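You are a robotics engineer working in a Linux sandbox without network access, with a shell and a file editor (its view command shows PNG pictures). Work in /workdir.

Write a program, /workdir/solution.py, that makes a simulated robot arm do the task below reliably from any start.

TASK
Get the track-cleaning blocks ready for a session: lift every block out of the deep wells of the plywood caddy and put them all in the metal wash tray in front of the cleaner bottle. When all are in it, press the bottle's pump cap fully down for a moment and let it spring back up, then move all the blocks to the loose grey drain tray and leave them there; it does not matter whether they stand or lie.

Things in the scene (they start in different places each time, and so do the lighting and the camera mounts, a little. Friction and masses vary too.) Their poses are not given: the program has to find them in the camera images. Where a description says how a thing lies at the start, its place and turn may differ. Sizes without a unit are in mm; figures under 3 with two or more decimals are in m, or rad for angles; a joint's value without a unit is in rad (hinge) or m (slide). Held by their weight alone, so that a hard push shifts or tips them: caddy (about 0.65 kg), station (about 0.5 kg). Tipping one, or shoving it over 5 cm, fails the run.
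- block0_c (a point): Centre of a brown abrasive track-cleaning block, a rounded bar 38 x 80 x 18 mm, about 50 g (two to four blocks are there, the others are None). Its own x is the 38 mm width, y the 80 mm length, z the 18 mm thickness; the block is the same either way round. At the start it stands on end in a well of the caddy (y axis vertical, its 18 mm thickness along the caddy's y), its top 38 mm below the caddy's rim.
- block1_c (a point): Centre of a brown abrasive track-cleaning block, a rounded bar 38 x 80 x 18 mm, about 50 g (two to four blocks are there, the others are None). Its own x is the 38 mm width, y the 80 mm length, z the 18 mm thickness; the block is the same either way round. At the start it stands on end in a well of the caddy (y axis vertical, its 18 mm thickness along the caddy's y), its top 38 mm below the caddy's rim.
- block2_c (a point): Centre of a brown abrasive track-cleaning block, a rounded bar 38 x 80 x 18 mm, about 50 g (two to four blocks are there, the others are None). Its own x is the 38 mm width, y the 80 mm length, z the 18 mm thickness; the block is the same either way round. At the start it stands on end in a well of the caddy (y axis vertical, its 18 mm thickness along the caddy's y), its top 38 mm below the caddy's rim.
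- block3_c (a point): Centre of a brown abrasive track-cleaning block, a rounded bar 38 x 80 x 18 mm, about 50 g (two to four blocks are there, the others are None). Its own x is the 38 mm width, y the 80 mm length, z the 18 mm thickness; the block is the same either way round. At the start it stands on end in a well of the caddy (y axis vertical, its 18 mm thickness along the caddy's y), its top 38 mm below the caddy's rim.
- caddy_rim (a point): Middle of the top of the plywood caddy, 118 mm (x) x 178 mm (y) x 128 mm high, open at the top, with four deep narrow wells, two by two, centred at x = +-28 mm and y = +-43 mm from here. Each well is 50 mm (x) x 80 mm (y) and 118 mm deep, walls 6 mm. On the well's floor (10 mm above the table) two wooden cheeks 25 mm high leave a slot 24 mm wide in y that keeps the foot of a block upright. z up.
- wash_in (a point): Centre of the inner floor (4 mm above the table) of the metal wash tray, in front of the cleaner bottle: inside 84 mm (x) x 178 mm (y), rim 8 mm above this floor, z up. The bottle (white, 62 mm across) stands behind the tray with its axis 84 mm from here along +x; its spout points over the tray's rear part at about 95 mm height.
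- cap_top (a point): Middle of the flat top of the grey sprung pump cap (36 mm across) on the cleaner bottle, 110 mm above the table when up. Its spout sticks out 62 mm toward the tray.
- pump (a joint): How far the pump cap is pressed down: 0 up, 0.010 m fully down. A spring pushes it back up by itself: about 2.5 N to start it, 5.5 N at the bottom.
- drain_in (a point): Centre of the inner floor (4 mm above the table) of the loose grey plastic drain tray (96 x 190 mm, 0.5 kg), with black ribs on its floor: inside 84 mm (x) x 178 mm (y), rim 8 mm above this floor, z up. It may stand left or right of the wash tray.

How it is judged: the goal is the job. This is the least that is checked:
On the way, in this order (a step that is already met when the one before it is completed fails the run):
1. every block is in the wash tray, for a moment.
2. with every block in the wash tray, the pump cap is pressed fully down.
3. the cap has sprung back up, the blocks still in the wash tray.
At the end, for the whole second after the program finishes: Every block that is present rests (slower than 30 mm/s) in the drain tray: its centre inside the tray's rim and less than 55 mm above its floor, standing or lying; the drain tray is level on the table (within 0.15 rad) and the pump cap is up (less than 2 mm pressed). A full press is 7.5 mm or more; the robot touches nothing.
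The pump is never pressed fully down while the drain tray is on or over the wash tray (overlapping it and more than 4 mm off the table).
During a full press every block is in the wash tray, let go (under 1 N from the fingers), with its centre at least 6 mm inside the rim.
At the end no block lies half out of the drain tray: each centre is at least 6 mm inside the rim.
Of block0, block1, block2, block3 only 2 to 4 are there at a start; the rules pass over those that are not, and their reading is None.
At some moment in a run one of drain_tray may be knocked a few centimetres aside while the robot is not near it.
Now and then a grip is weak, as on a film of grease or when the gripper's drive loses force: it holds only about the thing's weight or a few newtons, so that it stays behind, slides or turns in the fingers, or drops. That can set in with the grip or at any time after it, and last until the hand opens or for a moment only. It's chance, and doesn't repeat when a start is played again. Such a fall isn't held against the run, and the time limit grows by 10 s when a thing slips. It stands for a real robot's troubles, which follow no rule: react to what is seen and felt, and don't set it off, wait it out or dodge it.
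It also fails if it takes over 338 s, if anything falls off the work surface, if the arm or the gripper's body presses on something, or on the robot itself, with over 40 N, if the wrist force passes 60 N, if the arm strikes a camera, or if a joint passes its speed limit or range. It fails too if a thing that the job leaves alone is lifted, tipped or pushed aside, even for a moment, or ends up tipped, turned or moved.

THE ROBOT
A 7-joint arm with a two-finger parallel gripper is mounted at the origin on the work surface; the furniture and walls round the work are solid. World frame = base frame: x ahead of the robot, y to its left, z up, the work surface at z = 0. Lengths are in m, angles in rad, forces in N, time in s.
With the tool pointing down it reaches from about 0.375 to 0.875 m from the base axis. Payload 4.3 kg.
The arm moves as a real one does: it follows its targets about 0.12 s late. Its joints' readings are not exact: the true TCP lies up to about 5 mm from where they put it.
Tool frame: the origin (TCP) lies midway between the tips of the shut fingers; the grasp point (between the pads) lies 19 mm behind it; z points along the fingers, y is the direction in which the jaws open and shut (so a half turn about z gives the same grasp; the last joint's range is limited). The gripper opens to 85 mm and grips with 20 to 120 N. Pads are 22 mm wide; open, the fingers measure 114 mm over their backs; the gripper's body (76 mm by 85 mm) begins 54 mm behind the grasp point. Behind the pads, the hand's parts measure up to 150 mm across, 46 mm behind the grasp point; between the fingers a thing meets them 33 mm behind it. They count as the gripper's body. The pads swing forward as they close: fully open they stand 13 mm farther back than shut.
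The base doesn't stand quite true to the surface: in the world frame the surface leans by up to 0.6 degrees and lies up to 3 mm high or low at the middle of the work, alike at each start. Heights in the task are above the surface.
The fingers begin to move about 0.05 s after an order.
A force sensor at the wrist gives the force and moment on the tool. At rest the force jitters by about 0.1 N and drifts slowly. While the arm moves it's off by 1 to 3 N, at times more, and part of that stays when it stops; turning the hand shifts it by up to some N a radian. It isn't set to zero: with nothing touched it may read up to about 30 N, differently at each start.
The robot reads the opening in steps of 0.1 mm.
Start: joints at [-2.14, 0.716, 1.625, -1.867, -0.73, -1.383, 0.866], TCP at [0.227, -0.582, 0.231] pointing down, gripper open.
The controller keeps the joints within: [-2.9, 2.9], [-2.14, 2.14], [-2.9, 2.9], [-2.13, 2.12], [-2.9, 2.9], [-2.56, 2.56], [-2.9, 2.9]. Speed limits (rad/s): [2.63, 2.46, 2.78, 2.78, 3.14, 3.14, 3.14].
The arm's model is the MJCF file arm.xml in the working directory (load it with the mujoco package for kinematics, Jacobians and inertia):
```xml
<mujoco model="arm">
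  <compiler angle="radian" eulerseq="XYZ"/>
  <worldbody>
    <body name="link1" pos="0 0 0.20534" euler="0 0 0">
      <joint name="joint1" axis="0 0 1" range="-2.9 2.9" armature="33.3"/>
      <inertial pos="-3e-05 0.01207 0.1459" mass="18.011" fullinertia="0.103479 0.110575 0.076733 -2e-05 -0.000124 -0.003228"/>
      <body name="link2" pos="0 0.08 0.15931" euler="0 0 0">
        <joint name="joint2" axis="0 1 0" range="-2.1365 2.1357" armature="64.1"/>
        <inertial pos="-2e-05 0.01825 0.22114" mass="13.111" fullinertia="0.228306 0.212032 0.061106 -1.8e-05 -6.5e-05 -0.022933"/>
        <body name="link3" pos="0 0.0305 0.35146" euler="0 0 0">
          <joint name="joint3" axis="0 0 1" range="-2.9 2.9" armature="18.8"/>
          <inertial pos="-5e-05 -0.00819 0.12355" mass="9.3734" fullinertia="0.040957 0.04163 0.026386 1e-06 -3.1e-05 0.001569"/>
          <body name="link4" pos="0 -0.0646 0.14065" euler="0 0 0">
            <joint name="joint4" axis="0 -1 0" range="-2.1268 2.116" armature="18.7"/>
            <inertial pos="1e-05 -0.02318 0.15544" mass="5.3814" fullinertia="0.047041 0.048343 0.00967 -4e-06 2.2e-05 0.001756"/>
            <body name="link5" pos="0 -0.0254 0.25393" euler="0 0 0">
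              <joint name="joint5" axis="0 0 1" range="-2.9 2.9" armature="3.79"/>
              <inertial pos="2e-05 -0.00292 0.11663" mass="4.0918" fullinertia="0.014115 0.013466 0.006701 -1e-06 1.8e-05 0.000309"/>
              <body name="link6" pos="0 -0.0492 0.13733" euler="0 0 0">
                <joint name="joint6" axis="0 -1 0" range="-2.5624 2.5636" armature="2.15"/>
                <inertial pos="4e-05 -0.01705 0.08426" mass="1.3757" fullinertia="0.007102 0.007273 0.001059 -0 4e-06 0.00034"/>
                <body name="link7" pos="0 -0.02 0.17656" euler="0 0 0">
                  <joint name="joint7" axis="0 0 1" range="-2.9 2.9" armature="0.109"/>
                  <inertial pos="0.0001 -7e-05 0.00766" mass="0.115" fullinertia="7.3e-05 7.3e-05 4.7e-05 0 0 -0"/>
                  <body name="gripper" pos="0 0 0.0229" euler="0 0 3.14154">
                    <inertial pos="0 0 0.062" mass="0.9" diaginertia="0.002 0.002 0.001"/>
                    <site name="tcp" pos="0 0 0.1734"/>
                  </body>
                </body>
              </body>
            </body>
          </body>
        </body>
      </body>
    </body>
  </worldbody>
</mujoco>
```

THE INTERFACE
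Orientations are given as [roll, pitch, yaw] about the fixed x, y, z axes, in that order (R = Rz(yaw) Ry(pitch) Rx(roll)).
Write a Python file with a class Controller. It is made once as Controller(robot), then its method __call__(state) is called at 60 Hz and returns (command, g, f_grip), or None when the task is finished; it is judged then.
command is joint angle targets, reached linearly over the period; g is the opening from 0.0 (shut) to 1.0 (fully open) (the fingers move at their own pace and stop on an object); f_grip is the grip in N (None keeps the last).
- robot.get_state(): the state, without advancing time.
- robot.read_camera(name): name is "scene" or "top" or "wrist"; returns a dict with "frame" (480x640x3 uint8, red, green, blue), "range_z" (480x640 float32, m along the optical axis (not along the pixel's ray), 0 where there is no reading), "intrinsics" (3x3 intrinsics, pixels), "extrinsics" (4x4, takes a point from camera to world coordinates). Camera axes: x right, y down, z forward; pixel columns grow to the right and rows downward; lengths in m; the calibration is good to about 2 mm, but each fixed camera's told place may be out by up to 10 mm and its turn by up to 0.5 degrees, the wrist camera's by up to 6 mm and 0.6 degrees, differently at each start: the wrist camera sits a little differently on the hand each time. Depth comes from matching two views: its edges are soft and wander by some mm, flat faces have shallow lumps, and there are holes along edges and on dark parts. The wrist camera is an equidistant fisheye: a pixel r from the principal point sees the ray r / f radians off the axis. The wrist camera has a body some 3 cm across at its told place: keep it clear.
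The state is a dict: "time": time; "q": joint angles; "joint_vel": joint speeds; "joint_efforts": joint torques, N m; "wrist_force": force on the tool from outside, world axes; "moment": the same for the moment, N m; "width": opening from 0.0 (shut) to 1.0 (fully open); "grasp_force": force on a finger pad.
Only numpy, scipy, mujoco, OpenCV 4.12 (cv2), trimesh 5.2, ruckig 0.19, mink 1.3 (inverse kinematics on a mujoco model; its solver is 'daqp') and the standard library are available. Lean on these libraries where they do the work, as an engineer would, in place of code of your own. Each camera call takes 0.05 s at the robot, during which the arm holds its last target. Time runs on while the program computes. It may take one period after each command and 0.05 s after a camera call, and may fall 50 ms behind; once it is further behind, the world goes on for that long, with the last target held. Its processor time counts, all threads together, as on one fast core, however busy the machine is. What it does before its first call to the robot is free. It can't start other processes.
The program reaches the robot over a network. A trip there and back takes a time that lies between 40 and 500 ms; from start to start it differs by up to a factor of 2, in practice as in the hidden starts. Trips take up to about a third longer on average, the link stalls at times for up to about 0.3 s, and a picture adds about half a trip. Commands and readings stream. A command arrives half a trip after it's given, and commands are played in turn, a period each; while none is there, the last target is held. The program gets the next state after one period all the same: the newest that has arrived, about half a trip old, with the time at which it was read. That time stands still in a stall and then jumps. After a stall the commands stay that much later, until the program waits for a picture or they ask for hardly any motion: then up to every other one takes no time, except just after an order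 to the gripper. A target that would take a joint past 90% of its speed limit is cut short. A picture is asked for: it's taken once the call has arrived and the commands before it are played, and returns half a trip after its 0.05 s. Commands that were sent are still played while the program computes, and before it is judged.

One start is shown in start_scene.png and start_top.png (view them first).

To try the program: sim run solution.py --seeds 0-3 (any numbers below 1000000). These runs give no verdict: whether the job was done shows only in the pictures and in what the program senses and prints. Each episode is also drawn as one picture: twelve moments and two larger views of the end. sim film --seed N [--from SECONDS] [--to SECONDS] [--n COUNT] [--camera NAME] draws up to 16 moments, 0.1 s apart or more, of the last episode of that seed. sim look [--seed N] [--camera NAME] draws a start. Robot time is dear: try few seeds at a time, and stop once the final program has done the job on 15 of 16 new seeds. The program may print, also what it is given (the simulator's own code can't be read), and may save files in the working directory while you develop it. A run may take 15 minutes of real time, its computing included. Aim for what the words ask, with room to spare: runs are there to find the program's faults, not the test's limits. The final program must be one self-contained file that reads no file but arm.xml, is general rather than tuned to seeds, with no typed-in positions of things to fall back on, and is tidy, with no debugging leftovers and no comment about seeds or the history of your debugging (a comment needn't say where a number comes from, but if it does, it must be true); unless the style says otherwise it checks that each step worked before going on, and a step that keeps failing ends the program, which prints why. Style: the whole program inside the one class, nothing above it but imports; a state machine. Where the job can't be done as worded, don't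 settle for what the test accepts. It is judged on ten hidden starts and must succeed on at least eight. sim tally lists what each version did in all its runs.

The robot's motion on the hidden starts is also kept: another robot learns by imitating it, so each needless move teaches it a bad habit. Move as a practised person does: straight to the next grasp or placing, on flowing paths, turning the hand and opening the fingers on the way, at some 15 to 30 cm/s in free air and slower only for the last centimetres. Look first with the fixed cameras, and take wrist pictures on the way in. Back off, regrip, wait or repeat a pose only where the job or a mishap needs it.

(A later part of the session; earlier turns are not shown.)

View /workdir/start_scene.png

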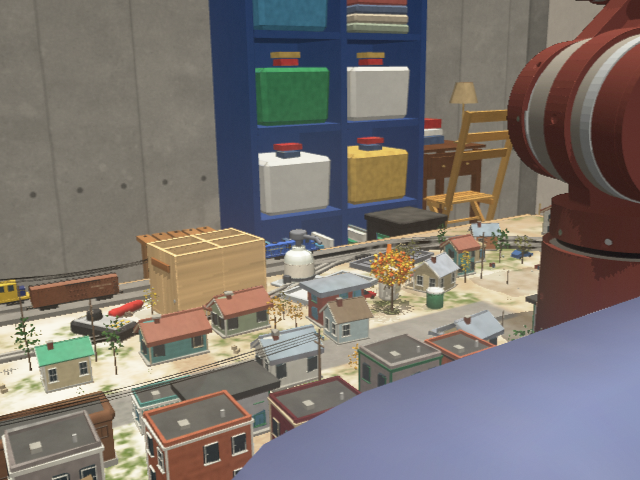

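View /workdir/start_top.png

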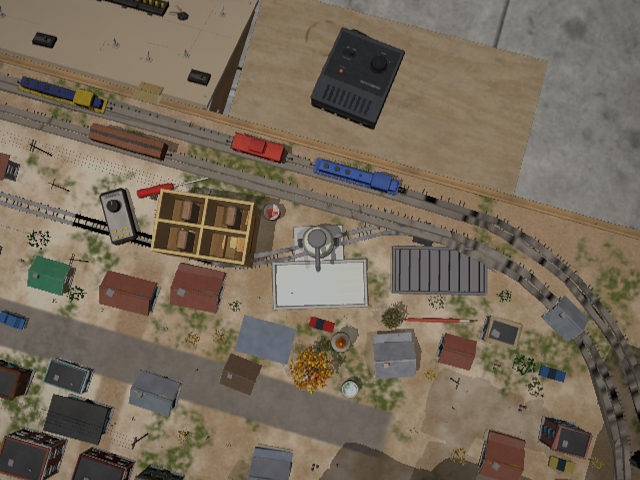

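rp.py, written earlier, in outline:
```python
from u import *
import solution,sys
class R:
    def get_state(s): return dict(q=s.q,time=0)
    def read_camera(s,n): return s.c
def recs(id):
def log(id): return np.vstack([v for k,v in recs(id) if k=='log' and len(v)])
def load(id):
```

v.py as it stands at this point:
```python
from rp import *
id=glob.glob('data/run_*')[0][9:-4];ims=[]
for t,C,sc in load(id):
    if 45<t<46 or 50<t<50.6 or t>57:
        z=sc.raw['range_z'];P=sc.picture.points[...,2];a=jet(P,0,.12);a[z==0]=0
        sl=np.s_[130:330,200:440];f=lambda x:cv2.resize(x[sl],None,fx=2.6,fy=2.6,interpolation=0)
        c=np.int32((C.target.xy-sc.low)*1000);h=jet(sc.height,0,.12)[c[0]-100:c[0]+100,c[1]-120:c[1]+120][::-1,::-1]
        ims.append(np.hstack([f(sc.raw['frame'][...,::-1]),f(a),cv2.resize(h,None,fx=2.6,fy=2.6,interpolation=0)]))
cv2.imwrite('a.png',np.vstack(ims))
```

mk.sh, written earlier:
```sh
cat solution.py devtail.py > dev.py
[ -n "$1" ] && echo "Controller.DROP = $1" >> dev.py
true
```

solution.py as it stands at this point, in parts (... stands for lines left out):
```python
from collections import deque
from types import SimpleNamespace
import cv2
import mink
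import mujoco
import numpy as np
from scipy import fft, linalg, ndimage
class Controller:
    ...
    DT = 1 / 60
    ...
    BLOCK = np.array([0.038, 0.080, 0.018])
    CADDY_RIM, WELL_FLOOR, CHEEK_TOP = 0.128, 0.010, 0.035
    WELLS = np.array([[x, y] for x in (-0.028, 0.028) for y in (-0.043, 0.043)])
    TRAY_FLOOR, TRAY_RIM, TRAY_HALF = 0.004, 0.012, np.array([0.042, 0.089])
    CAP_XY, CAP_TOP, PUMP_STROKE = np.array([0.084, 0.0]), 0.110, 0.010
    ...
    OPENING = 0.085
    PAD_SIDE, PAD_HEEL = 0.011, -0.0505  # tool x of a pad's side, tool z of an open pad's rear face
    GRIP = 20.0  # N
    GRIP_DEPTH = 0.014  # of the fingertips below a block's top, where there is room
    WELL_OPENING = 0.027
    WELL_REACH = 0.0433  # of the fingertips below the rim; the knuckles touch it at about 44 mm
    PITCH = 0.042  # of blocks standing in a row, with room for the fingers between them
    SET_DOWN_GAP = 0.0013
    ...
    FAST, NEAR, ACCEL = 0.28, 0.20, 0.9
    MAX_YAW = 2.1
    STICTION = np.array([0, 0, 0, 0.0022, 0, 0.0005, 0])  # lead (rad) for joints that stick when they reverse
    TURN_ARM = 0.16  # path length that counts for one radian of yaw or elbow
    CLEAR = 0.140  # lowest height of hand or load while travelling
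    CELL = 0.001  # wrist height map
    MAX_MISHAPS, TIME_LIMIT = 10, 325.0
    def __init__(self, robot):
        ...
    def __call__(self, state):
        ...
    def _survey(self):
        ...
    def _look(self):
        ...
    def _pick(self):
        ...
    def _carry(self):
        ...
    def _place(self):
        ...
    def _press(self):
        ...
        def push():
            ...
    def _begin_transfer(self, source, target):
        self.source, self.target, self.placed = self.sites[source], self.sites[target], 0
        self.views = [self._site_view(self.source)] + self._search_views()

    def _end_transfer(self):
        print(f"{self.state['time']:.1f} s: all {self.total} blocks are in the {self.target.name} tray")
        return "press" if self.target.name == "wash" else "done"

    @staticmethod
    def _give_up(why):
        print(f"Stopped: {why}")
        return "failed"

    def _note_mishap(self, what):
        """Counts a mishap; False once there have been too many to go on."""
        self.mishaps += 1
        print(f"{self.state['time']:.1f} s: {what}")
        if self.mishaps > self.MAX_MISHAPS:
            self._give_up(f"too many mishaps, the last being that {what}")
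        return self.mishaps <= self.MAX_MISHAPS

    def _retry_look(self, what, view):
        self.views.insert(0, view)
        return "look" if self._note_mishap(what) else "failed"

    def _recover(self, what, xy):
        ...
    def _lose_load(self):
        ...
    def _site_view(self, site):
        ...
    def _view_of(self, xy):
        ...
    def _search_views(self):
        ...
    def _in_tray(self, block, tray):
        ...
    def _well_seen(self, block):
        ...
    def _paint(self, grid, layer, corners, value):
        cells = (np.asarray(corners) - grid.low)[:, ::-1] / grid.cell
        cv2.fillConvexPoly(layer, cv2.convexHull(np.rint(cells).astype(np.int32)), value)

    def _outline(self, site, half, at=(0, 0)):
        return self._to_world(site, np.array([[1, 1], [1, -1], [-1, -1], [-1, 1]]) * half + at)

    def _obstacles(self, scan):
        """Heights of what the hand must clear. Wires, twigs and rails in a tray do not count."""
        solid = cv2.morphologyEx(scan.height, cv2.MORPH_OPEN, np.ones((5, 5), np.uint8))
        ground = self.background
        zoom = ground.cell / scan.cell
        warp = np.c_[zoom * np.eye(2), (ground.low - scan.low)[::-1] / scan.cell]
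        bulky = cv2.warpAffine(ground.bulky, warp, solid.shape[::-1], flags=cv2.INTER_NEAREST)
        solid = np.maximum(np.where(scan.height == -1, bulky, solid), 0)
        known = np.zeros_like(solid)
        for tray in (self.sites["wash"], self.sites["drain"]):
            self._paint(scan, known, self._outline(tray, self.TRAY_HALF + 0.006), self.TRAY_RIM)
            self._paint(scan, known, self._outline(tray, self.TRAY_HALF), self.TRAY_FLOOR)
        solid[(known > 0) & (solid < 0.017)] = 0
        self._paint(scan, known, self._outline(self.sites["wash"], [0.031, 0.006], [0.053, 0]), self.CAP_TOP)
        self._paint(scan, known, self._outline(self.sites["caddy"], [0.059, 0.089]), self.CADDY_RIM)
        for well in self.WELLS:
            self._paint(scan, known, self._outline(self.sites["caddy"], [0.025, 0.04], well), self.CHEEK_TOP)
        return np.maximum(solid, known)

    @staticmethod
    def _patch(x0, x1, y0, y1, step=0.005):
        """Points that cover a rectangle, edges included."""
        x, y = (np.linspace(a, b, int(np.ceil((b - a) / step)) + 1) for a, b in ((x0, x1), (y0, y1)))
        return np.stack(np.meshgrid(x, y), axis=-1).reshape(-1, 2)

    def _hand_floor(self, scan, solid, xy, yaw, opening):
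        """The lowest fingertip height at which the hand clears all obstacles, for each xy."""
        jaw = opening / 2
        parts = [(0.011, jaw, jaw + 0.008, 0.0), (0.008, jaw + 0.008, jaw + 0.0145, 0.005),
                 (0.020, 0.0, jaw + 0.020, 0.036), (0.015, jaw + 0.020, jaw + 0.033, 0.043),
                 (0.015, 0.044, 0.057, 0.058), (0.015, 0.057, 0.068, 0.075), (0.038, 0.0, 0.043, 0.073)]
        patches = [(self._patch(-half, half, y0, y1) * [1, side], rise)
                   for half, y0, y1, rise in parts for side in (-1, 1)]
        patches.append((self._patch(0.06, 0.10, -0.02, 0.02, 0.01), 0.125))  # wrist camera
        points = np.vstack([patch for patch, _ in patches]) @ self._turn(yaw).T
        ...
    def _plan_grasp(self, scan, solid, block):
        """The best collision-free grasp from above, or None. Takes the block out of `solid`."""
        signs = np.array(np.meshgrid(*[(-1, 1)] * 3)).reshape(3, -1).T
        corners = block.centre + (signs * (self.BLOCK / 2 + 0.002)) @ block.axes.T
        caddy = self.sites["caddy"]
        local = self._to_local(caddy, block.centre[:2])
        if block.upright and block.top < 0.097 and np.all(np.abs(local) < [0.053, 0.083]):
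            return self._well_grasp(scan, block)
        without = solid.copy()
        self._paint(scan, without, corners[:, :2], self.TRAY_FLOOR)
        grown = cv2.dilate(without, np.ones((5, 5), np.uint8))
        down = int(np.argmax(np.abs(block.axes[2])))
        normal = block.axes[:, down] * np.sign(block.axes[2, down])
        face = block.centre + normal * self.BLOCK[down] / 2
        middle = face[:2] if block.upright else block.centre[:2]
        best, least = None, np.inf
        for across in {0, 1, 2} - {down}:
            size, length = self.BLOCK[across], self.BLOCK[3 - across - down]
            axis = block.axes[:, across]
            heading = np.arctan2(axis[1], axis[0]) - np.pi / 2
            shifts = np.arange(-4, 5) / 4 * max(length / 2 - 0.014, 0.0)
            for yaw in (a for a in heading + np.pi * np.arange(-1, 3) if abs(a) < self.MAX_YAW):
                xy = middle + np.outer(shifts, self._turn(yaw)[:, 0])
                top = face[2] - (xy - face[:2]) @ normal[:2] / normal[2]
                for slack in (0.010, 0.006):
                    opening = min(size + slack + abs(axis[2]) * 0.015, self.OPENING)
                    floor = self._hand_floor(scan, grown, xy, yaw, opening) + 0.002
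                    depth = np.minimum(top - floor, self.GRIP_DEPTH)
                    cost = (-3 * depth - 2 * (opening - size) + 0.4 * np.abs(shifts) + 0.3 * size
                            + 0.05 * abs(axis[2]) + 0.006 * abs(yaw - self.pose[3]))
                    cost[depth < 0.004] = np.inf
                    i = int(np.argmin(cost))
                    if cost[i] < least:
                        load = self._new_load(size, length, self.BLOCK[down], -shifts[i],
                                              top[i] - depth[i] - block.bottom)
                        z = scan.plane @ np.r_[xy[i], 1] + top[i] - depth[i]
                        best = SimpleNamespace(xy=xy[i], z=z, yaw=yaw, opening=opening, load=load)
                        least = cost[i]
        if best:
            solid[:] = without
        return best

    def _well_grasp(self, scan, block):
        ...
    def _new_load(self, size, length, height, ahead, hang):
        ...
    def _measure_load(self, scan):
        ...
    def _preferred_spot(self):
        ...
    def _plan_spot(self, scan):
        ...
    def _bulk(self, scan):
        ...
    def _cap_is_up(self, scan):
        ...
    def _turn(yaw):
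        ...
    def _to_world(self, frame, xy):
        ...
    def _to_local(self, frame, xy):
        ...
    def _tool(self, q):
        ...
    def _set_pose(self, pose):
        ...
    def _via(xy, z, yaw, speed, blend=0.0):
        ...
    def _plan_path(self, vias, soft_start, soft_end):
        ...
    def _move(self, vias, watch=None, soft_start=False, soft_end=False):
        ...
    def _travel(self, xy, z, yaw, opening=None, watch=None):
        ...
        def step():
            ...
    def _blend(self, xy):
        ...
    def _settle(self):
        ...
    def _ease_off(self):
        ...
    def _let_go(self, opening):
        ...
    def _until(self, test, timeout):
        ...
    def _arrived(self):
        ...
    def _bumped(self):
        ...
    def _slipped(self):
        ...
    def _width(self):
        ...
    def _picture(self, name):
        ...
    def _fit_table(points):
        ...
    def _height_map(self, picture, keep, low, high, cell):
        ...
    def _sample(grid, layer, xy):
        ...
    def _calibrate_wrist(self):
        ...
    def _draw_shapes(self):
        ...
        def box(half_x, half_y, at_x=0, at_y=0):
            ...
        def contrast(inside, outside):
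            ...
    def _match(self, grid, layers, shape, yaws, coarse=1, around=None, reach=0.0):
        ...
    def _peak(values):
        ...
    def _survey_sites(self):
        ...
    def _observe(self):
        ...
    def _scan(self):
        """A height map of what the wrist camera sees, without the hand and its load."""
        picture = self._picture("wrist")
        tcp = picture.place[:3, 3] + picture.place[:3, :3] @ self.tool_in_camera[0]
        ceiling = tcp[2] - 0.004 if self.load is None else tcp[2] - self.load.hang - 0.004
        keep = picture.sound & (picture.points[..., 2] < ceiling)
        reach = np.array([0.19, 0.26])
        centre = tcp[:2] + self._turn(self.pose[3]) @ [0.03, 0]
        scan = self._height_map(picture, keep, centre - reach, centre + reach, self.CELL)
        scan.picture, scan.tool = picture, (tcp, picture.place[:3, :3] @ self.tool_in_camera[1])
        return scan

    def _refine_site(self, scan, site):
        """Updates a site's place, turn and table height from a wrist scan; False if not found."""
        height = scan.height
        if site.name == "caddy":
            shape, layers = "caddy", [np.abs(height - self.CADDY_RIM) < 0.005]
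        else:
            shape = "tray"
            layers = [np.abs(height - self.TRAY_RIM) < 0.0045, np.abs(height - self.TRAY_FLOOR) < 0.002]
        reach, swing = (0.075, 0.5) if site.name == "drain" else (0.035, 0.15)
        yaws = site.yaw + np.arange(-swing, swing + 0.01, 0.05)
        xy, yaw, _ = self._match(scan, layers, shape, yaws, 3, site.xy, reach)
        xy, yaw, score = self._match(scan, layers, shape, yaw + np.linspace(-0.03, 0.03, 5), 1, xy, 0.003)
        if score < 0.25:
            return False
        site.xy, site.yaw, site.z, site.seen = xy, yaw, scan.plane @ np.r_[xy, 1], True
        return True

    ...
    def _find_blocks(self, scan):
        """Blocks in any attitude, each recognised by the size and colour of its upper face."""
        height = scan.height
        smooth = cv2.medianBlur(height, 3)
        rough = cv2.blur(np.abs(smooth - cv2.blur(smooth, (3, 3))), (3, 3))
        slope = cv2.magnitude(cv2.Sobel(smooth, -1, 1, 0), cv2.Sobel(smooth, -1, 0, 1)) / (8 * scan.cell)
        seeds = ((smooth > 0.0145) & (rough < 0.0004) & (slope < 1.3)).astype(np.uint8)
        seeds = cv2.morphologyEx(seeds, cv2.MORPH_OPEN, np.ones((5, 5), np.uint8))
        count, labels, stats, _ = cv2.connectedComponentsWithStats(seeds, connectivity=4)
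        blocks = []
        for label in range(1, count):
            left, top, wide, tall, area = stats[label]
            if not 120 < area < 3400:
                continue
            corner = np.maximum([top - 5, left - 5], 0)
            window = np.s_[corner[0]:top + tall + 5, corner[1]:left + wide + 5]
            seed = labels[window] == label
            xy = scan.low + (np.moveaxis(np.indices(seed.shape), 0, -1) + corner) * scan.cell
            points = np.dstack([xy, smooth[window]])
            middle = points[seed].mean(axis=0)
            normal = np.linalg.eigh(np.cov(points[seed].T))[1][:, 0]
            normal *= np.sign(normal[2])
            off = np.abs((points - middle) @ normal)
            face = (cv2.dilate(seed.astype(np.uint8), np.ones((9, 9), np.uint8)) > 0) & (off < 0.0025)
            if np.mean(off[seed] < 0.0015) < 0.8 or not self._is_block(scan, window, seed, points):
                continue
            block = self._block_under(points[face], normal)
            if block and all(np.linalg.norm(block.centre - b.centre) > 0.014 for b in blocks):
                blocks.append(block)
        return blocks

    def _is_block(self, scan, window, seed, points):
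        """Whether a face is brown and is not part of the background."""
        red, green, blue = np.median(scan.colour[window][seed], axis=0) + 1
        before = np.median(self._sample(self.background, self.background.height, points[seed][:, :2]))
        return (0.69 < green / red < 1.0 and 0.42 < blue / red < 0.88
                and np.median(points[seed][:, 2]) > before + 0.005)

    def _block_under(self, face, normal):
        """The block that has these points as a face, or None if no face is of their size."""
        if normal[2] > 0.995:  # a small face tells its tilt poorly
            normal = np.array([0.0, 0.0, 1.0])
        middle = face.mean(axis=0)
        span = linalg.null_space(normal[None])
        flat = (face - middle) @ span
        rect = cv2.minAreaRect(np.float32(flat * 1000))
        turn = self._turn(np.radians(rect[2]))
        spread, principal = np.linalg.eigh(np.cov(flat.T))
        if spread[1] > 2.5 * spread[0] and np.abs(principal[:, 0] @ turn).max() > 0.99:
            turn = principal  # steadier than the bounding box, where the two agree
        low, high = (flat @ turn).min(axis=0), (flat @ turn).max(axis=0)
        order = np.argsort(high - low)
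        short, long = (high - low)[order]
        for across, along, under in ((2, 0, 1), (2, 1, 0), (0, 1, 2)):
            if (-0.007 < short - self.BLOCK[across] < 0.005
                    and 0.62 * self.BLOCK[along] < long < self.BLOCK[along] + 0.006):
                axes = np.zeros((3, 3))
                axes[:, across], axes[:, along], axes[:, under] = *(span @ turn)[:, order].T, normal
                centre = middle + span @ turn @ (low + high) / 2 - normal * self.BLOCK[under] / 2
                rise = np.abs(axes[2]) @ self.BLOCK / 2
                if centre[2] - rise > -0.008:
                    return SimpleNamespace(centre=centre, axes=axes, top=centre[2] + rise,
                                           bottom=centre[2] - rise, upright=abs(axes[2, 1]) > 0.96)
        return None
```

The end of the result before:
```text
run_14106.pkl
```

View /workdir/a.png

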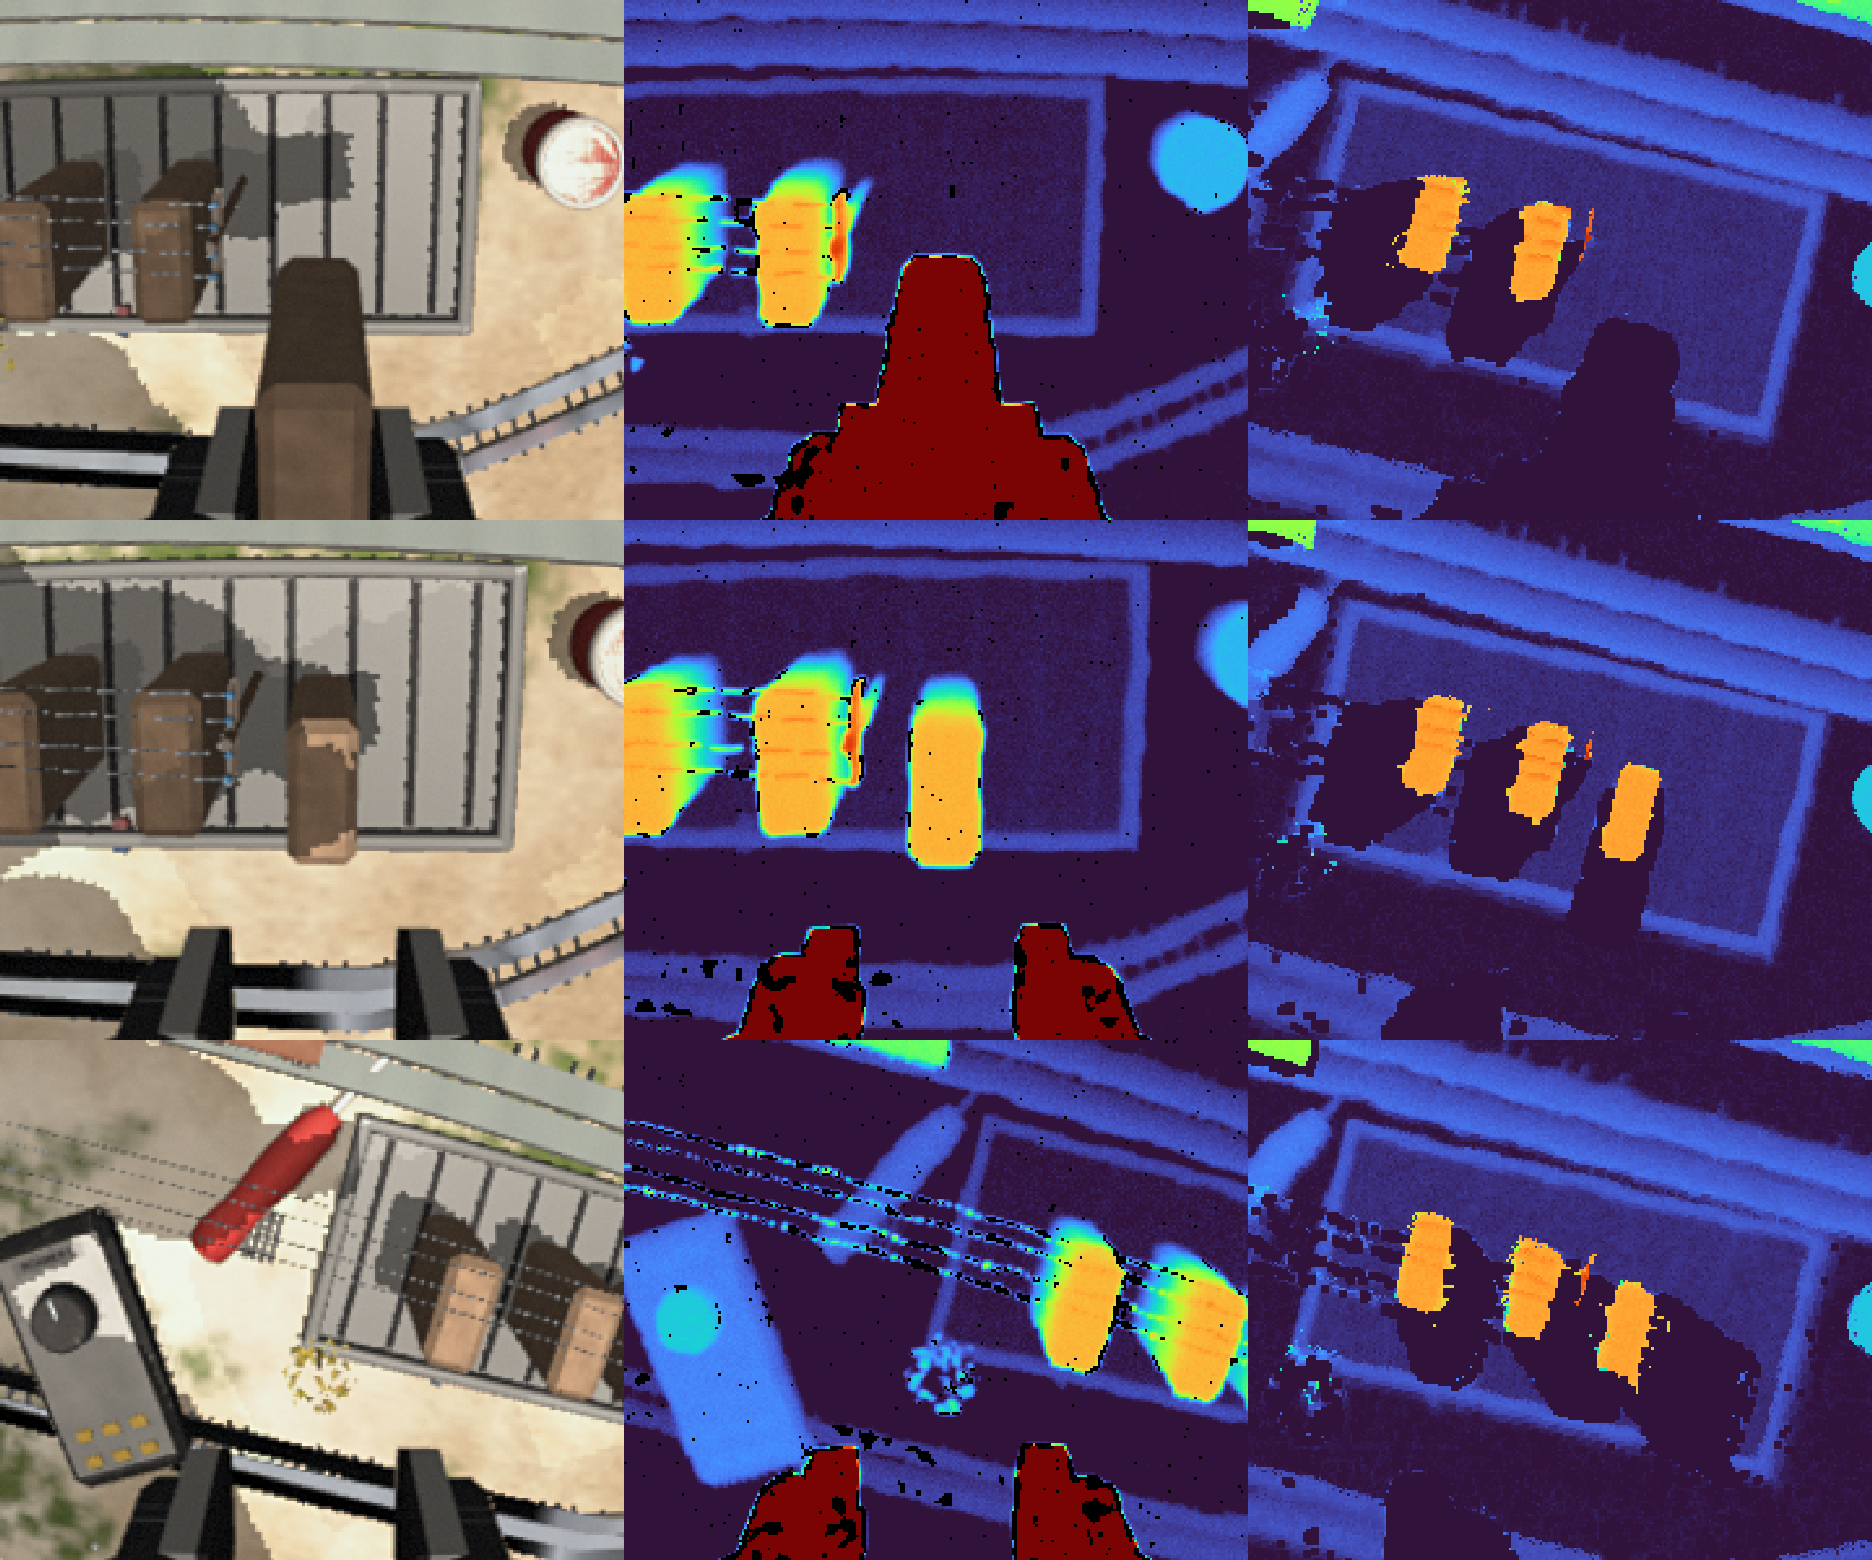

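```bash
cd /workdir; ls pics; python -c "
import cv2,glob
f=[x for x in sorted(glob.glob('pics/film_*_5.png')) if '17' not in x and '23' not in x][0];print(f)
a=cv2.imread(f);b=cv2.imread('pics/part_1_5.png')
cv2.imwrite('a.png',np.hstack([cv2.resize(a[675+100:675+325,150:450],None,fx=3,fy=3,interpolation=2),cv2.resize(b[225*0+70:70+90,990:1110],None,fx=7.5,fy=7.5,interpolation=2)])) if (np:=__import__('numpy')) else 0"
```

View /workdir/a.png

```text
film_11_3.png
film_12_3.png
film_13_2.png
film_15_2.png
film_15_3.png
film_16_0.png
film_17_5.png
film_18_6.png
film_22_4.png
film_22_5.png
film_22_6.png
film_22_7.png
film_23_5.png
part_0_2.png
part_1_5.png
pics/film_22_5.png
```

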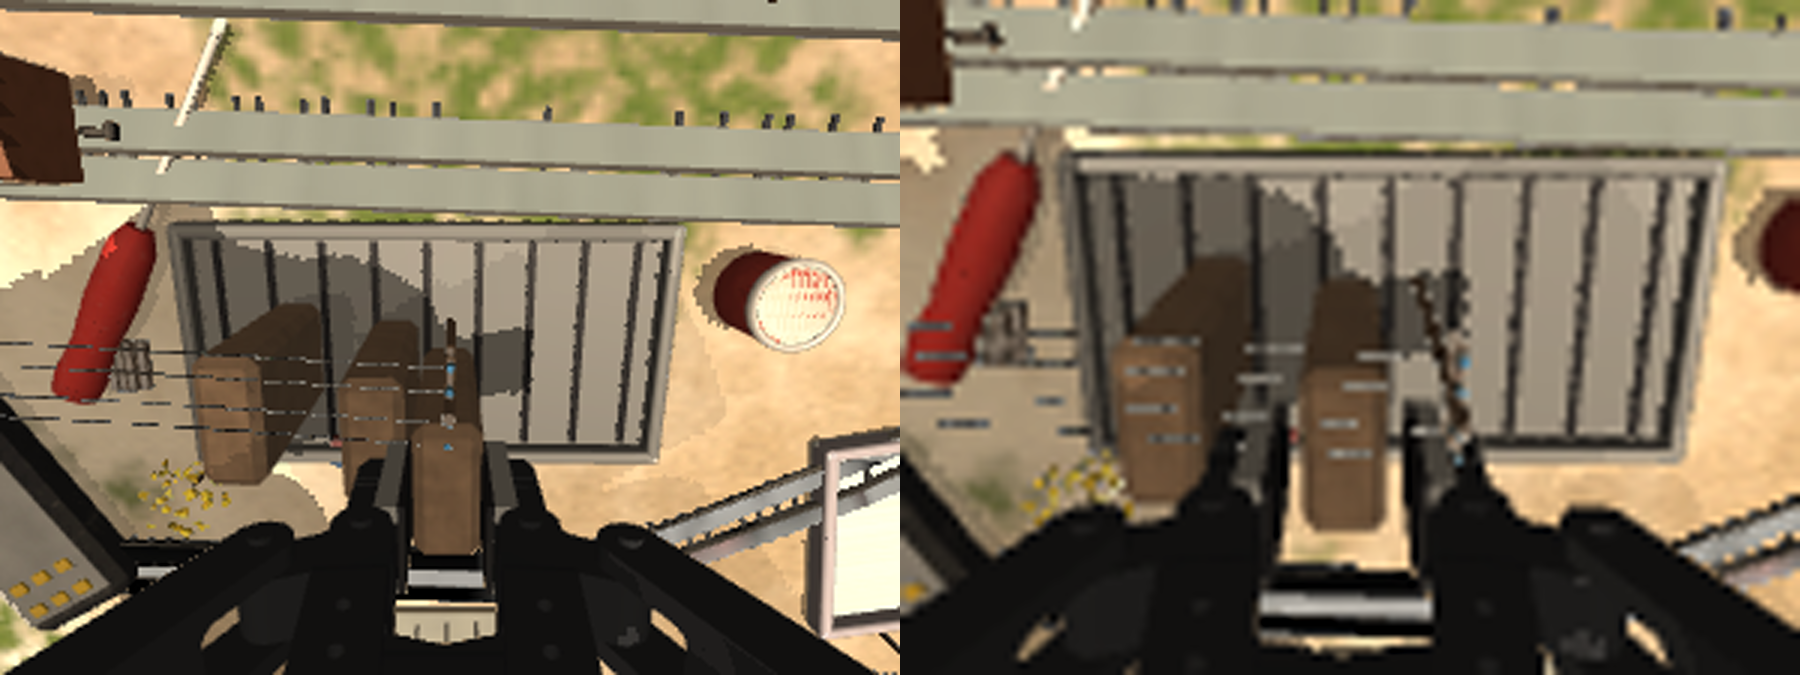

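```bash
cd /workdir; python - <<'E'
s=open('solution.py').read()
def rep(a,b):
    global s
    assert s.count(a)==1,a
    s=s.replace(a,b)
rep('''        scan.picture, scan.tool =''','''        box = np.ones((5, 5), np.uint8)
        filled = np.where(scan.height == -1, cv2.morphologyEx(scan.height, cv2.MORPH_CLOSE, box), scan.height)
        scan.surface = cv2.morphologyEx(filled, cv2.MORPH_OPEN, box)  # without wires and poles
        scan.picture, scan.tool =''')
rep('''        height = scan.height
        smooth = cv2.medianBlur(height, 3)
''','''        smooth = cv2.medianBlur(scan.surface, 3)
''')
a=s.index('        """Heights of what the hand must clear');b=s.index('''        self._paint(scan, known, self._outline(self.sites["wash"], [0.031''')
s=s[:a]+'''        """Heights of what the hand must clear. Scenery that shows through a tray does not count."""
        ground = self.background
        zoom = ground.cell / scan.cell
        warp = np.c_[zoom * np.eye(2), (ground.low - scan.low)[::-1] / scan.cell]
        bulky = cv2.warpAffine(ground.bulky, warp, scan.surface.shape[::-1], flags=cv2.INTER_NEAREST)
        solid = np.maximum(np.where(scan.surface == -1, bulky, scan.surface), 0)
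        known = np.zeros_like(solid)
        for tray in (self.sites["wash"], self.sites["drain"]):
            self._paint(scan, known, self._outline(tray, self.TRAY_HALF + 0.006), self.TRAY_RIM)
            self._paint(scan, known, self._outline(tray, self.TRAY_HALF), self.TRAY_FLOOR)
        brown = self._is_brown(scan.colour) & (scan.height > 0.0155)
        brown = cv2.dilate(cv2.medianBlur(np.uint8(brown), 5), np.ones((11, 11), np.uint8)) > 0
        solid[(known > 0) & ~(brown & (scan.surface > 0.0155))] = 0
'''+s[b:]
a=s.index('    def _is_block(');b=s.index('    def _block_under')
s=s[:a]+'''    @staticmethod
    def _is_brown(colour):
        red, green, blue = np.moveaxis(np.float32(colour) + 1, -1, 0)
        return (green > 0.69 * red) & (green < 0.97 * red) & (blue > 0.45 * red) & (blue < 0.86 * red)

    def _is_new(self, points):
        """Whether the points stand above what the top camera saw there at the start."""
        before = self._sample(self.background, self.background.height, points[:, :2])
        return np.median(points[:, 2] - before) > 0.005

'''+s[b:]
rep('''            if np.mean(off[seed] < 0.0015) < 0.8 or not self._is_block(scan, window, seed, points):
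''','''            if not (np.mean(off[seed] < 0.0015) > 0.8 and self._is_new(points[seed])
                    and self._is_brown(np.median(scan.colour[window][seed], axis=0))):
''')
rep('''        if score < 0.25:
''','''        rim = self._to_world(SimpleNamespace(xy=xy, yaw=yaw), self._patch(-0.045, 0.045, -0.09, 0.09))
        in_view = np.mean(np.abs(self._sample(scan, height, rim)) < 0.02) if shape == "tray" else 1.0
        if score < 0.28 * max(in_view, 0.5):
''')
s=s.replace("        rim = self._to_world(SimpleNamespace(xy=xy, yaw=yaw), self._patch","        area = self._to_world(SimpleNamespace(xy=xy, yaw=yaw), self._patch").replace("height, rim))","height, area))")
open('solution.py','w').write(s)
E
cat > v.py <<'E'
from rp import *
import copy
ims=[]
for t,C,sc in load(14106):
    def loc(b):
        s=min(C.sites.values(),key=lambda s:np.linalg.norm(s.xy-b.centre[:2]));c=np.median(C._sample(sc,sc.colour,b.centre[:2]+C._patch(-.005,.005,-.005,.005,.001)),0)
        return '%s(%.0f,%.0f,t%.0f%s|%.2f %.2f)'%(s.name[0],*C._to_local(s,b.centre[:2])*1e3,b.top*1e3,'' if b.upright else ' L',c[1]/c[0],c[2]/c[0])
    f=[]
    for off in([.0,.19],[.13,0],[.1,-.15],[-.1,.1]):
        d=copy.copy(C.sites['drain']);d.xy=d.xy+off;m=C._match;o=[]
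        C._match=lambda *a:(o.append(m(*a)),o[-1])[1];ok=C._refine_site(sc,d);C._match=m
        if np.linalg.norm(d.xy-C.pose[:2])<.14:f.append((ok,round(float(o[-1][2]),2)))
    print(t,' '.join(map(loc,sc.blocks)),f)
    if t>36: ims.append(jet(C._obstacles(sc),0,.13)[::-1,::-1])
cv2.imwrite('a.png',np.vstack([np.hstack([i[:380,:520] for i in ims[k:k+3]]) for k in(0,3,6)]))
E
python v.py
```

View /workdir/a.png

```text
2.7833 c(-33,43,t89|0.81 0.64) c(-28,-41,t89|0.80 0.63) c(30,42,t90|0.81 0.64) []
6.7333  []
13.725 w(-10,51,t83|0.80 0.62) []
20.8583 w(-9,9,t83|0.80 0.63) w(-9,50,t83|0.80 0.63) []
23.5417 w(-10,-33,t84|0.80 0.63) w(-9,9,t84|0.80 0.63) w(-9,50,t84|0.80 0.62) []
27.0167 w(-10,-32,t84|0.80 0.62) w(-9,10,t84|0.80 0.63) w(-9,51,t84|0.80 0.63) []
30.8833  [(False, 0.18), (False, 0.11)]
38.3 d(0,51,t83|0.81 0.64) [(False, 0.19), (False, 0.08)]
45.5167 d(1,8,t83|0.81 0.64) d(1,50,t84|0.80 0.63) []
49.0667 d(-6,-31,t83|0.80 0.62) d(-3,8,t84|0.80 0.62) d(3,48,t83|0.80 0.63) []
50.475 d(-7,-30,t84|0.80 0.63) d(1,8,t84|0.80 0.65) d(1,50,t84|0.81 0.63) []
51.5417 d(-7,-31,t83|0.80 0.63) d(0,8,t84|0.80 0.63) d(1,50,t84|0.80 0.62) []
52.5833 d(-6,-30,t83|0.80 0.62) d(-3,9,t84|0.80 0.62) []
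53.5417  []
55.0083 d(-7,-31,t83|0.80 0.63) d(-2,10,t84|0.80 0.63) []
56.3167 d(1,8,t84|0.80 0.63) d(1,50,t84|0.80 0.62) [(False, 0.18), (False, 0.11)]
57.55 d(-6,-29,t83|0.80 0.63) d(-0,10,t84|0.80 0.63) d(1,53,t83|0.80 0.63) [(False, 0.14), (False, 0.11)]
```

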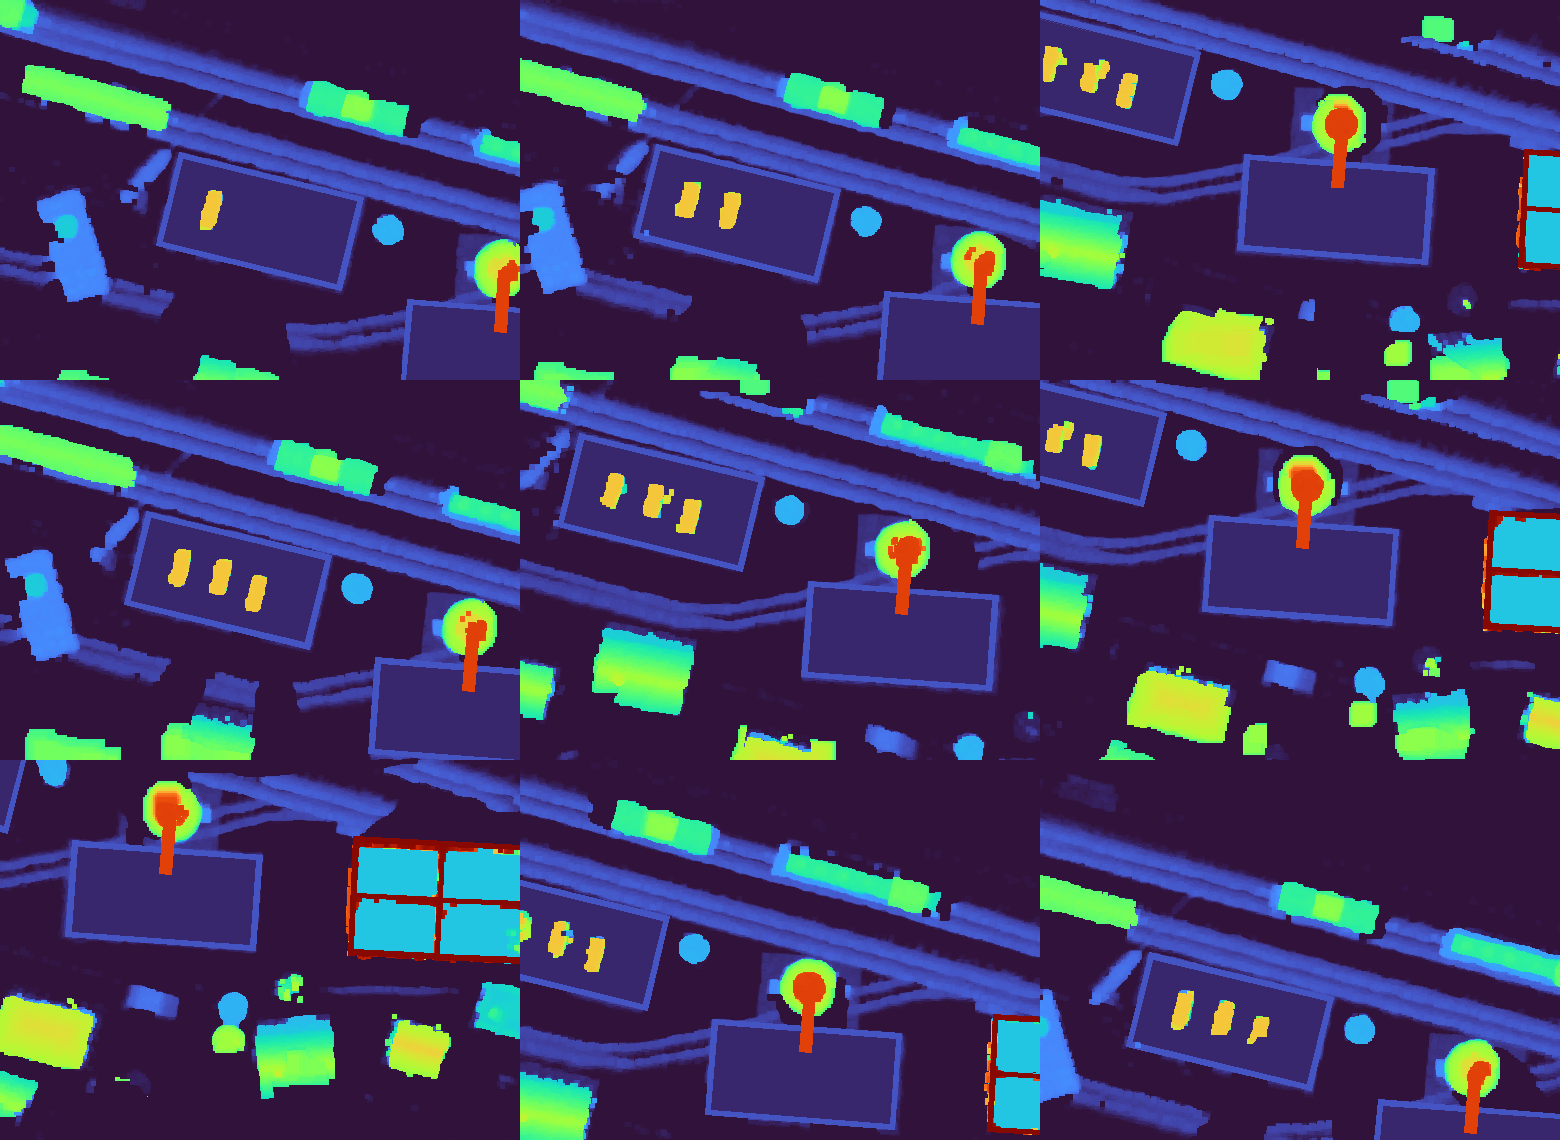

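```bash
cd /workdir; python - <<'E'
s=open('solution.py').read()
def rep(a,b):
    global s
    assert s.count(a)==1,a
    s=s.replace(a,b)
rep('''            points = np.dstack([xy, smooth[window]])
''','''            raw = scan.height[window]
            points = np.dstack([xy, np.where(np.abs(raw - smooth[window]) < 0.002, raw, smooth[window])])
''')
rep('''        self._paint(scan, known, self._outline(self.sites["wash"], [0.031''','''        for block in scan.blocks:
            if block.upright:
                self._paint(scan, known, self._footprint(block, -0.001), block.top)
        self._paint(scan, known, self._outline(self.sites["wash"], [0.031''')
rep('''        signs = np.array(np.meshgrid(*[(-1, 1)] * 3)).reshape(3, -1).T
        corners = block.centre + (signs * (self.BLOCK / 2 + 0.002)) @ block.axes.T
''','')
rep("corners[:, :2], self.TRAY_FLOOR","self._footprint(block, 0.002), self.TRAY_FLOOR")
rep('''    def _obstacles(''','''    def _footprint(self, block, margin):
        signs = np.array(np.meshgrid(*[(-1, 1)] * 3)).reshape(3, -1).T
        return block.centre[:2] + (signs * (self.BLOCK / 2 + margin)) @ block.axes[:2].T

    def _obstacles(''')
open('solution.py','w').write(s)
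E
sh mk.sh "[(3,88),(7,80)]"; sim run dev.py --seeds 4,7 | grep -v drawn | cut -c1-210
```

```text
seed 4: ran (58.22 s, 0.09 s of it while the program computed)
  peaks (forces smoothed over 0.04 s; joint_speed as a share of its limit): {'wrist_N': 16.16, 'joint_speed': 0.57}
  printed:
    id 50559
       0.0 look  4.2s [caddy 0.71 d[ 4. -3.] 0.01] 0/4 c(-28,-41,t90) c(-28,43,t90) c(33,-41,t90) c(28,42,t90) -> pick
       4.2 pick  2.1s Fz+2 Fxy5 w17.5 gf6 err[ 0.1 -0.3  0.2]  hang75.4 op27 yaw-0.12
       6.3 carry 2.1s Fz+1 Fxy5 w16.9 gf23 err[ 1.1 15.5  0.5] 
       8.4 place 2.0s Fz+3 Fxy4 w21.7 gf0 err[-0.   0.2  0.3] [wash 0.60 d[-2.  2.] 0.00] 0/4  hang75.8 ahead1.6 spot[-11. -68.] gap1.2
      10.4 pick  2.9s Fz+2 Fxy3 w21.0 gf0 err[-0.2 -0.2  0.3]  hang75.5 op27 yaw-0.12
      13.3 carry 2.0s Fz+2 Fxy5 w16.9 gf23 err[ 3.5 11.6  1.3] 
      15.3 place 2.0s Fz+2 Fxy3 w21.7 gf0 err[0.2 0.6 0.2] [wash 0.52 d[ 0. -0.] 0.00] 1/4 w(-10,-67,t84) hang75.8 ahead-0.8 spot[-11. -26.] gap1.4
      17.3 pick  3.1s Fz+2 Fxy3 w19.9 gf0 err[-0.   0.3  0.2]  hang74.8 op27 yaw-0.12
    22.4 s: the block slipped from the fingers
      20.4 carry 2.0s Fz+0 Fxy4 w7.8 gf0 err[ 7.  33.4  2.1] 
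      22.4 look  0.5s [wash 0.52 d[ 0. -1.] -0.00] 2/4 w(-42,110,t38 L) w(-12,-66,t84) w(-10,-24,t84) c(27,43,t90) -> pick
      22.9 pick  2.4s Fz+3 Fxy3 w18.4 gf0 err[0.2 0.  0.3]  hang24.0 op28 yaw0.15
      25.2 carry 2.1s Fz+3 Fxy5 w17.3 gf20 err[-6.  11.   4.3] 
      27.3 place 2.2s Fz+3 Fxy4 w22.1 gf0 err[0.1 0.  0.2] [wash 0.48 d[-0. -2.] 0.00] 0/4  hang25.0 ahead1.0 spot[-11.  48.] gap10.5
      29.6 look  2.2s [caddy 0.65 d[0. 0.] 0.00] 1/4 w(-7,47,t42 L) c(29,42,t90) -> pick
      31.8 pick  1.9s Fz+3 Fxy3 w18.7 gf0 err[0.1 0.2 0.4]  hang75.1 op27 yaw-0.12
      33.7 carry 2.3s Fz+0 Fxy5 w16.9 gf23 err[24.9 57.7  4.3] 
      36.0 place 2.2s Fz+1 Fxy5 w21.7 gf0 err[-0.9  0.1 -0.7] [wash 0.49 d[-0.  2.] 0.00] 2/4 w(-10,-67,t84) w(-9,45,t42 L) hang75.9 ahead-0.5 spot[-11.  16.] gap38.7
      38.2 look  1.5s [caddy 0.68 d[-0. -0.] -0.00] 3/4 w(-13,17,t122) w(-8,53,t42 L) -> look
      39.7 look  1.5s [wash 0.46 d[ 0. -0.] -0.00] 3/4 w(-11,-66,t84) w(-11,-25,t84) w(-11,16,t122) w(-10,56,t42 L) -> pick
      41.2 pick  1.9s Fz+2 Fxy4 w19.7 gf0 err[ 0.2 -0.1  0.1]  hang66.0 op28 yaw-0.01
      43.0 carry 1.2s Fz+0 Fxy4 w17.3 gf23 err[  0.3 -12.5   7.8] 
      44.2 place 2.2s Fz+4 Fxy3 w20.8 gf0 err[ 0.1 -0.   0.3] [wash 0.44 d[ 0. -0.] -0.00] 3/4 w(-10,-67,t84) w(-10,-24,t84) w(-10,44,t42 L) hang66.5 ahead-1.1 spot[-11. -46.] gap15.1
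      46.5 look  0.8s [wash 0.47 d[-0.  0.] 0.00] 2/4 w(-10,-25,t84) w(-9,45,t42 L) -> look
      47.3 look  1.4s [caddy 0.67 d[-2. -0.] 0.00] [wash 0.49 d[ 0. -0.] -0.00] 2/4 w(-10,-26,t84) w(-9,44,t42 L) -> look
      48.6 look  1.0s [caddy 0.67 d[1. 1.] -0.00] 2/4 w(-11,-18,t86) w(-8,45,t42 L) -> look
      49.7 look  1.0s [caddy 0.64 d[1. 1.] 0.00] 2/4  -> look
      50.6 look  1.1s [caddy 0.45 d[-0. -1.] 0.00] 2/4  -> look
      51.7 look  1.1s [wash 0.28 d[-0. -0.] 0.00] 1/4 w(1,-58,t84) -> look
      52.9 look  1.4s [wash 0.57 d[-0.  2.] -0.01] 2/4 w(-11,-27,t84) w(-10,44,t42 L) -> look
      54.3 look  1.2s [wash 0.53 d[ 0. -2.] 0.00] 2/4 w(-12,-25,t84) w(-10,45,t42 L) -> look
    Stopped: only 2 of 4 blocks are in the wash tray and no other can be reached
      55.5 look  1.0s [wash 0.47 d[-0.  1.] -0.00] 2/4 w(-10,-25,t84) w(-9,45,t42 L) -> failed
seed 7: ran (48.85 s, 0.11 s of it while the program computed)
  peaks (forces smoothed over 0.04 s; joint_speed as a share of its limit): {'wrist_N': 8.8, 'joint_speed': 0.4}
  printed:
    id 26395
       0.0 look  2.6s [caddy 0.70 d[-6.  2.] 0.00] 0/4 c(-32,-42,t90) c(-29,42,t90) c(32,-42,t90) c(29,42,t90) -> pick
       2.6 pick  1.9s Fz+2 Fxy4 w18.7 gf0 err[0.1 0.3 0.1]  hang74.9 op27 yaw-0.08
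       4.6 carry 2.2s Fz+1 Fxy3 w17.1 gf23 err[-3.1 -6.1  2. ] 
       6.8 place 1.9s Fz+1 Fxy2 w21.7 gf0 err[ 0.1 -0.2  0.3] [wash 0.59 d[-2. -1.] -0.00] 0/4  hang74.9 ahead3.6 spot[-11.  68.] gap1.3
       8.7 pick  3.2s Fz+3 Fxy3 w18.7 gf0 err[0.1 0.2 0.2]  hang75.2 op27 yaw-0.08
      11.9 carry 2.1s Fz+0 Fxy4 w16.9 gf23 err[  1.5 -24.4   1.3] 
      14.0 place 1.9s Fz+4 Fxy3 w21.7 gf0 err[-0.2 -0.6  0. ] [wash 0.53 d[-0.  1.] 0.00] 1/4 w(-10,67,t84) hang75.1 ahead-1.4 spot[-11.  26.] gap1.4
      15.9 pick  3.1s Fz+3 Fxy3 w19.9 gf0 err[0.4 0.4 0.2]  hang75.0 op27 yaw-0.08
    21.1 s: the block slipped from the fingers
      19.1 carry 2.0s Fz+1 Fxy4 w0.3 gf0 err[ -4.5 -32.8   1.3] 
      21.1 look  0.6s [wash 0.54 d[-0.  1.] 0.00] 2/4 w(-78,-84,t18 L) w(-10,25,t84) w(-10,66,t84) -> look
    22.5 s: a block lies where the fingers cannot get at it
      21.7 look  0.8s [wash 0.61 d[0. 1.] -0.00] 2/4 w(-78,-85,t18 L) w(-11,24,t84) w(-11,66,t84) -> look
      22.5 look  1.1s 2/4 w(-79,-85,t18 L) w(-12,25,t84) w(-10,66,t84) c(32,-41,t90) -> look
      23.5 look  1.2s [caddy 0.68 d[0. 0.] -0.00] 2/4 w(-74,-90,t18 L) c(31,-42,t90) -> pick
      24.7 pick  1.8s Fz+3 Fxy3 w17.5 gf6 err[0.7 0.8 0.5]  hang75.1 op27 yaw-0.08
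      26.6 carry 2.2s Fz+1 Fxy4 w16.9 gf23 err[ -0.4 -18.    1. ] 
      28.8 place 1.9s Fz+3 Fxy4 w21.7 gf0 err[ 0.  -0.2  0.3] [wash 0.46 d[-0. -1.] -0.00] 2/4 w(-76,-84,t18 L) w(-10,25,t84) w(-11,67,t84) hang75.3 ahead-0.8 spot[-11. -16.] gap1.5
    31.9 s: a block lies where the fingers cannot get at it
      30.7 look  1.2s [wash 0.60 d[0. 1.] 0.00] 3/4 w(-78,-84,t18 L) w(-12,-18,t84) w(-11,24,t84) w(-11,66,t84) -> look
      31.9 look  1.0s [wash 0.49 d[ 0. -1.] 0.00] 3/4 w(-10,-18,t84) w(-10,25,t84) w(-9,66,t84) -> look
      32.9 look  1.0s [wash 0.48 d[-1.  1.] 0.00] 3/4 w(-78,-84,t18 L) w(-10,-19,t84) w(-10,25,t84) w(-10,65,t84) -> look
    34.9 s: a block lies where the fingers cannot get at it
      34.0 look  1.0s [wash 0.61 d[1. 0.] -0.00] 3/4 w(-79,-85,t18 L) w(-12,-19,t84) w(-12,25,t84) w(-11,67,t84) -> look
      34.9 look  1.4s [caddy 0.69 d[-0.  0.] -0.00] 3/4 w(-79,-84,t18 L) -> look
    37.7 s: a block lies where the fingers cannot get at it
      36.3 look  1.4s [wash 0.61 d[ 0. -0.] -0.00] 3/4 w(-77,-84,t18 L) w(-12,-18,t84) w(-11,24,t84) w(-11,66,t84) -> look
      37.7 look  1.7s [caddy 0.69 d[-0. -0.] 0.00] 3/4  -> look
      39.4 look  1.2s [caddy 0.38 d[1. 0.] -0.00] 3/4 w(-11,-19,t84) -> look
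      40.6 look  1.1s [wash 0.41 d[-1. -1.] 0.00] 2/4 w(-10,25,t84) w(-9,67,t84) -> look
      41.7 look  1.4s [wash 0.51 d[ 1. -1.] 0.00] 3/4 w(-77,-84,t18 L) w(-10,-16,t84) w(-10,27,t84) w(-10,69,t84) -> look
    44.4 s: a block lies where the fingers cannot get at it
      43.1 look  1.3s [wash 0.61 d[0. 2.] -0.01] 3/4 w(-78,-85,t18 L) w(-11,-19,t84) w(-12,25,t84) w(-11,66,t84) -> look
    45.3 s: a block lies where the fingers cannot get at it
      44.4 look  0.9s 3/4 w(-77,-85,t18 L) w(-12,-18,t84) w(-12,25,t84) w(-12,66,t84) -> look
      45.3 look  1.1s [wash 0.49 d[ 0. -1.] 0.00] 3/4 w(-79,-84,t18 L) w(-10,-17,t84) w(-10,25,t84) w(-10,67,t84) -> look
    47.4 s: a block lies where the fingers cannot get at it
    Stopped: only 3 of 4 blocks are in the wash tray and no other can be reached
      46.4 look  1.0s [wash 0.60 d[0. 1.] -0.00] 3/4 w(-78,-85,t18 L) w(-11,-19,t84) w(-11,24,t84) w(-12,66,t84) -> failed
2 run
```

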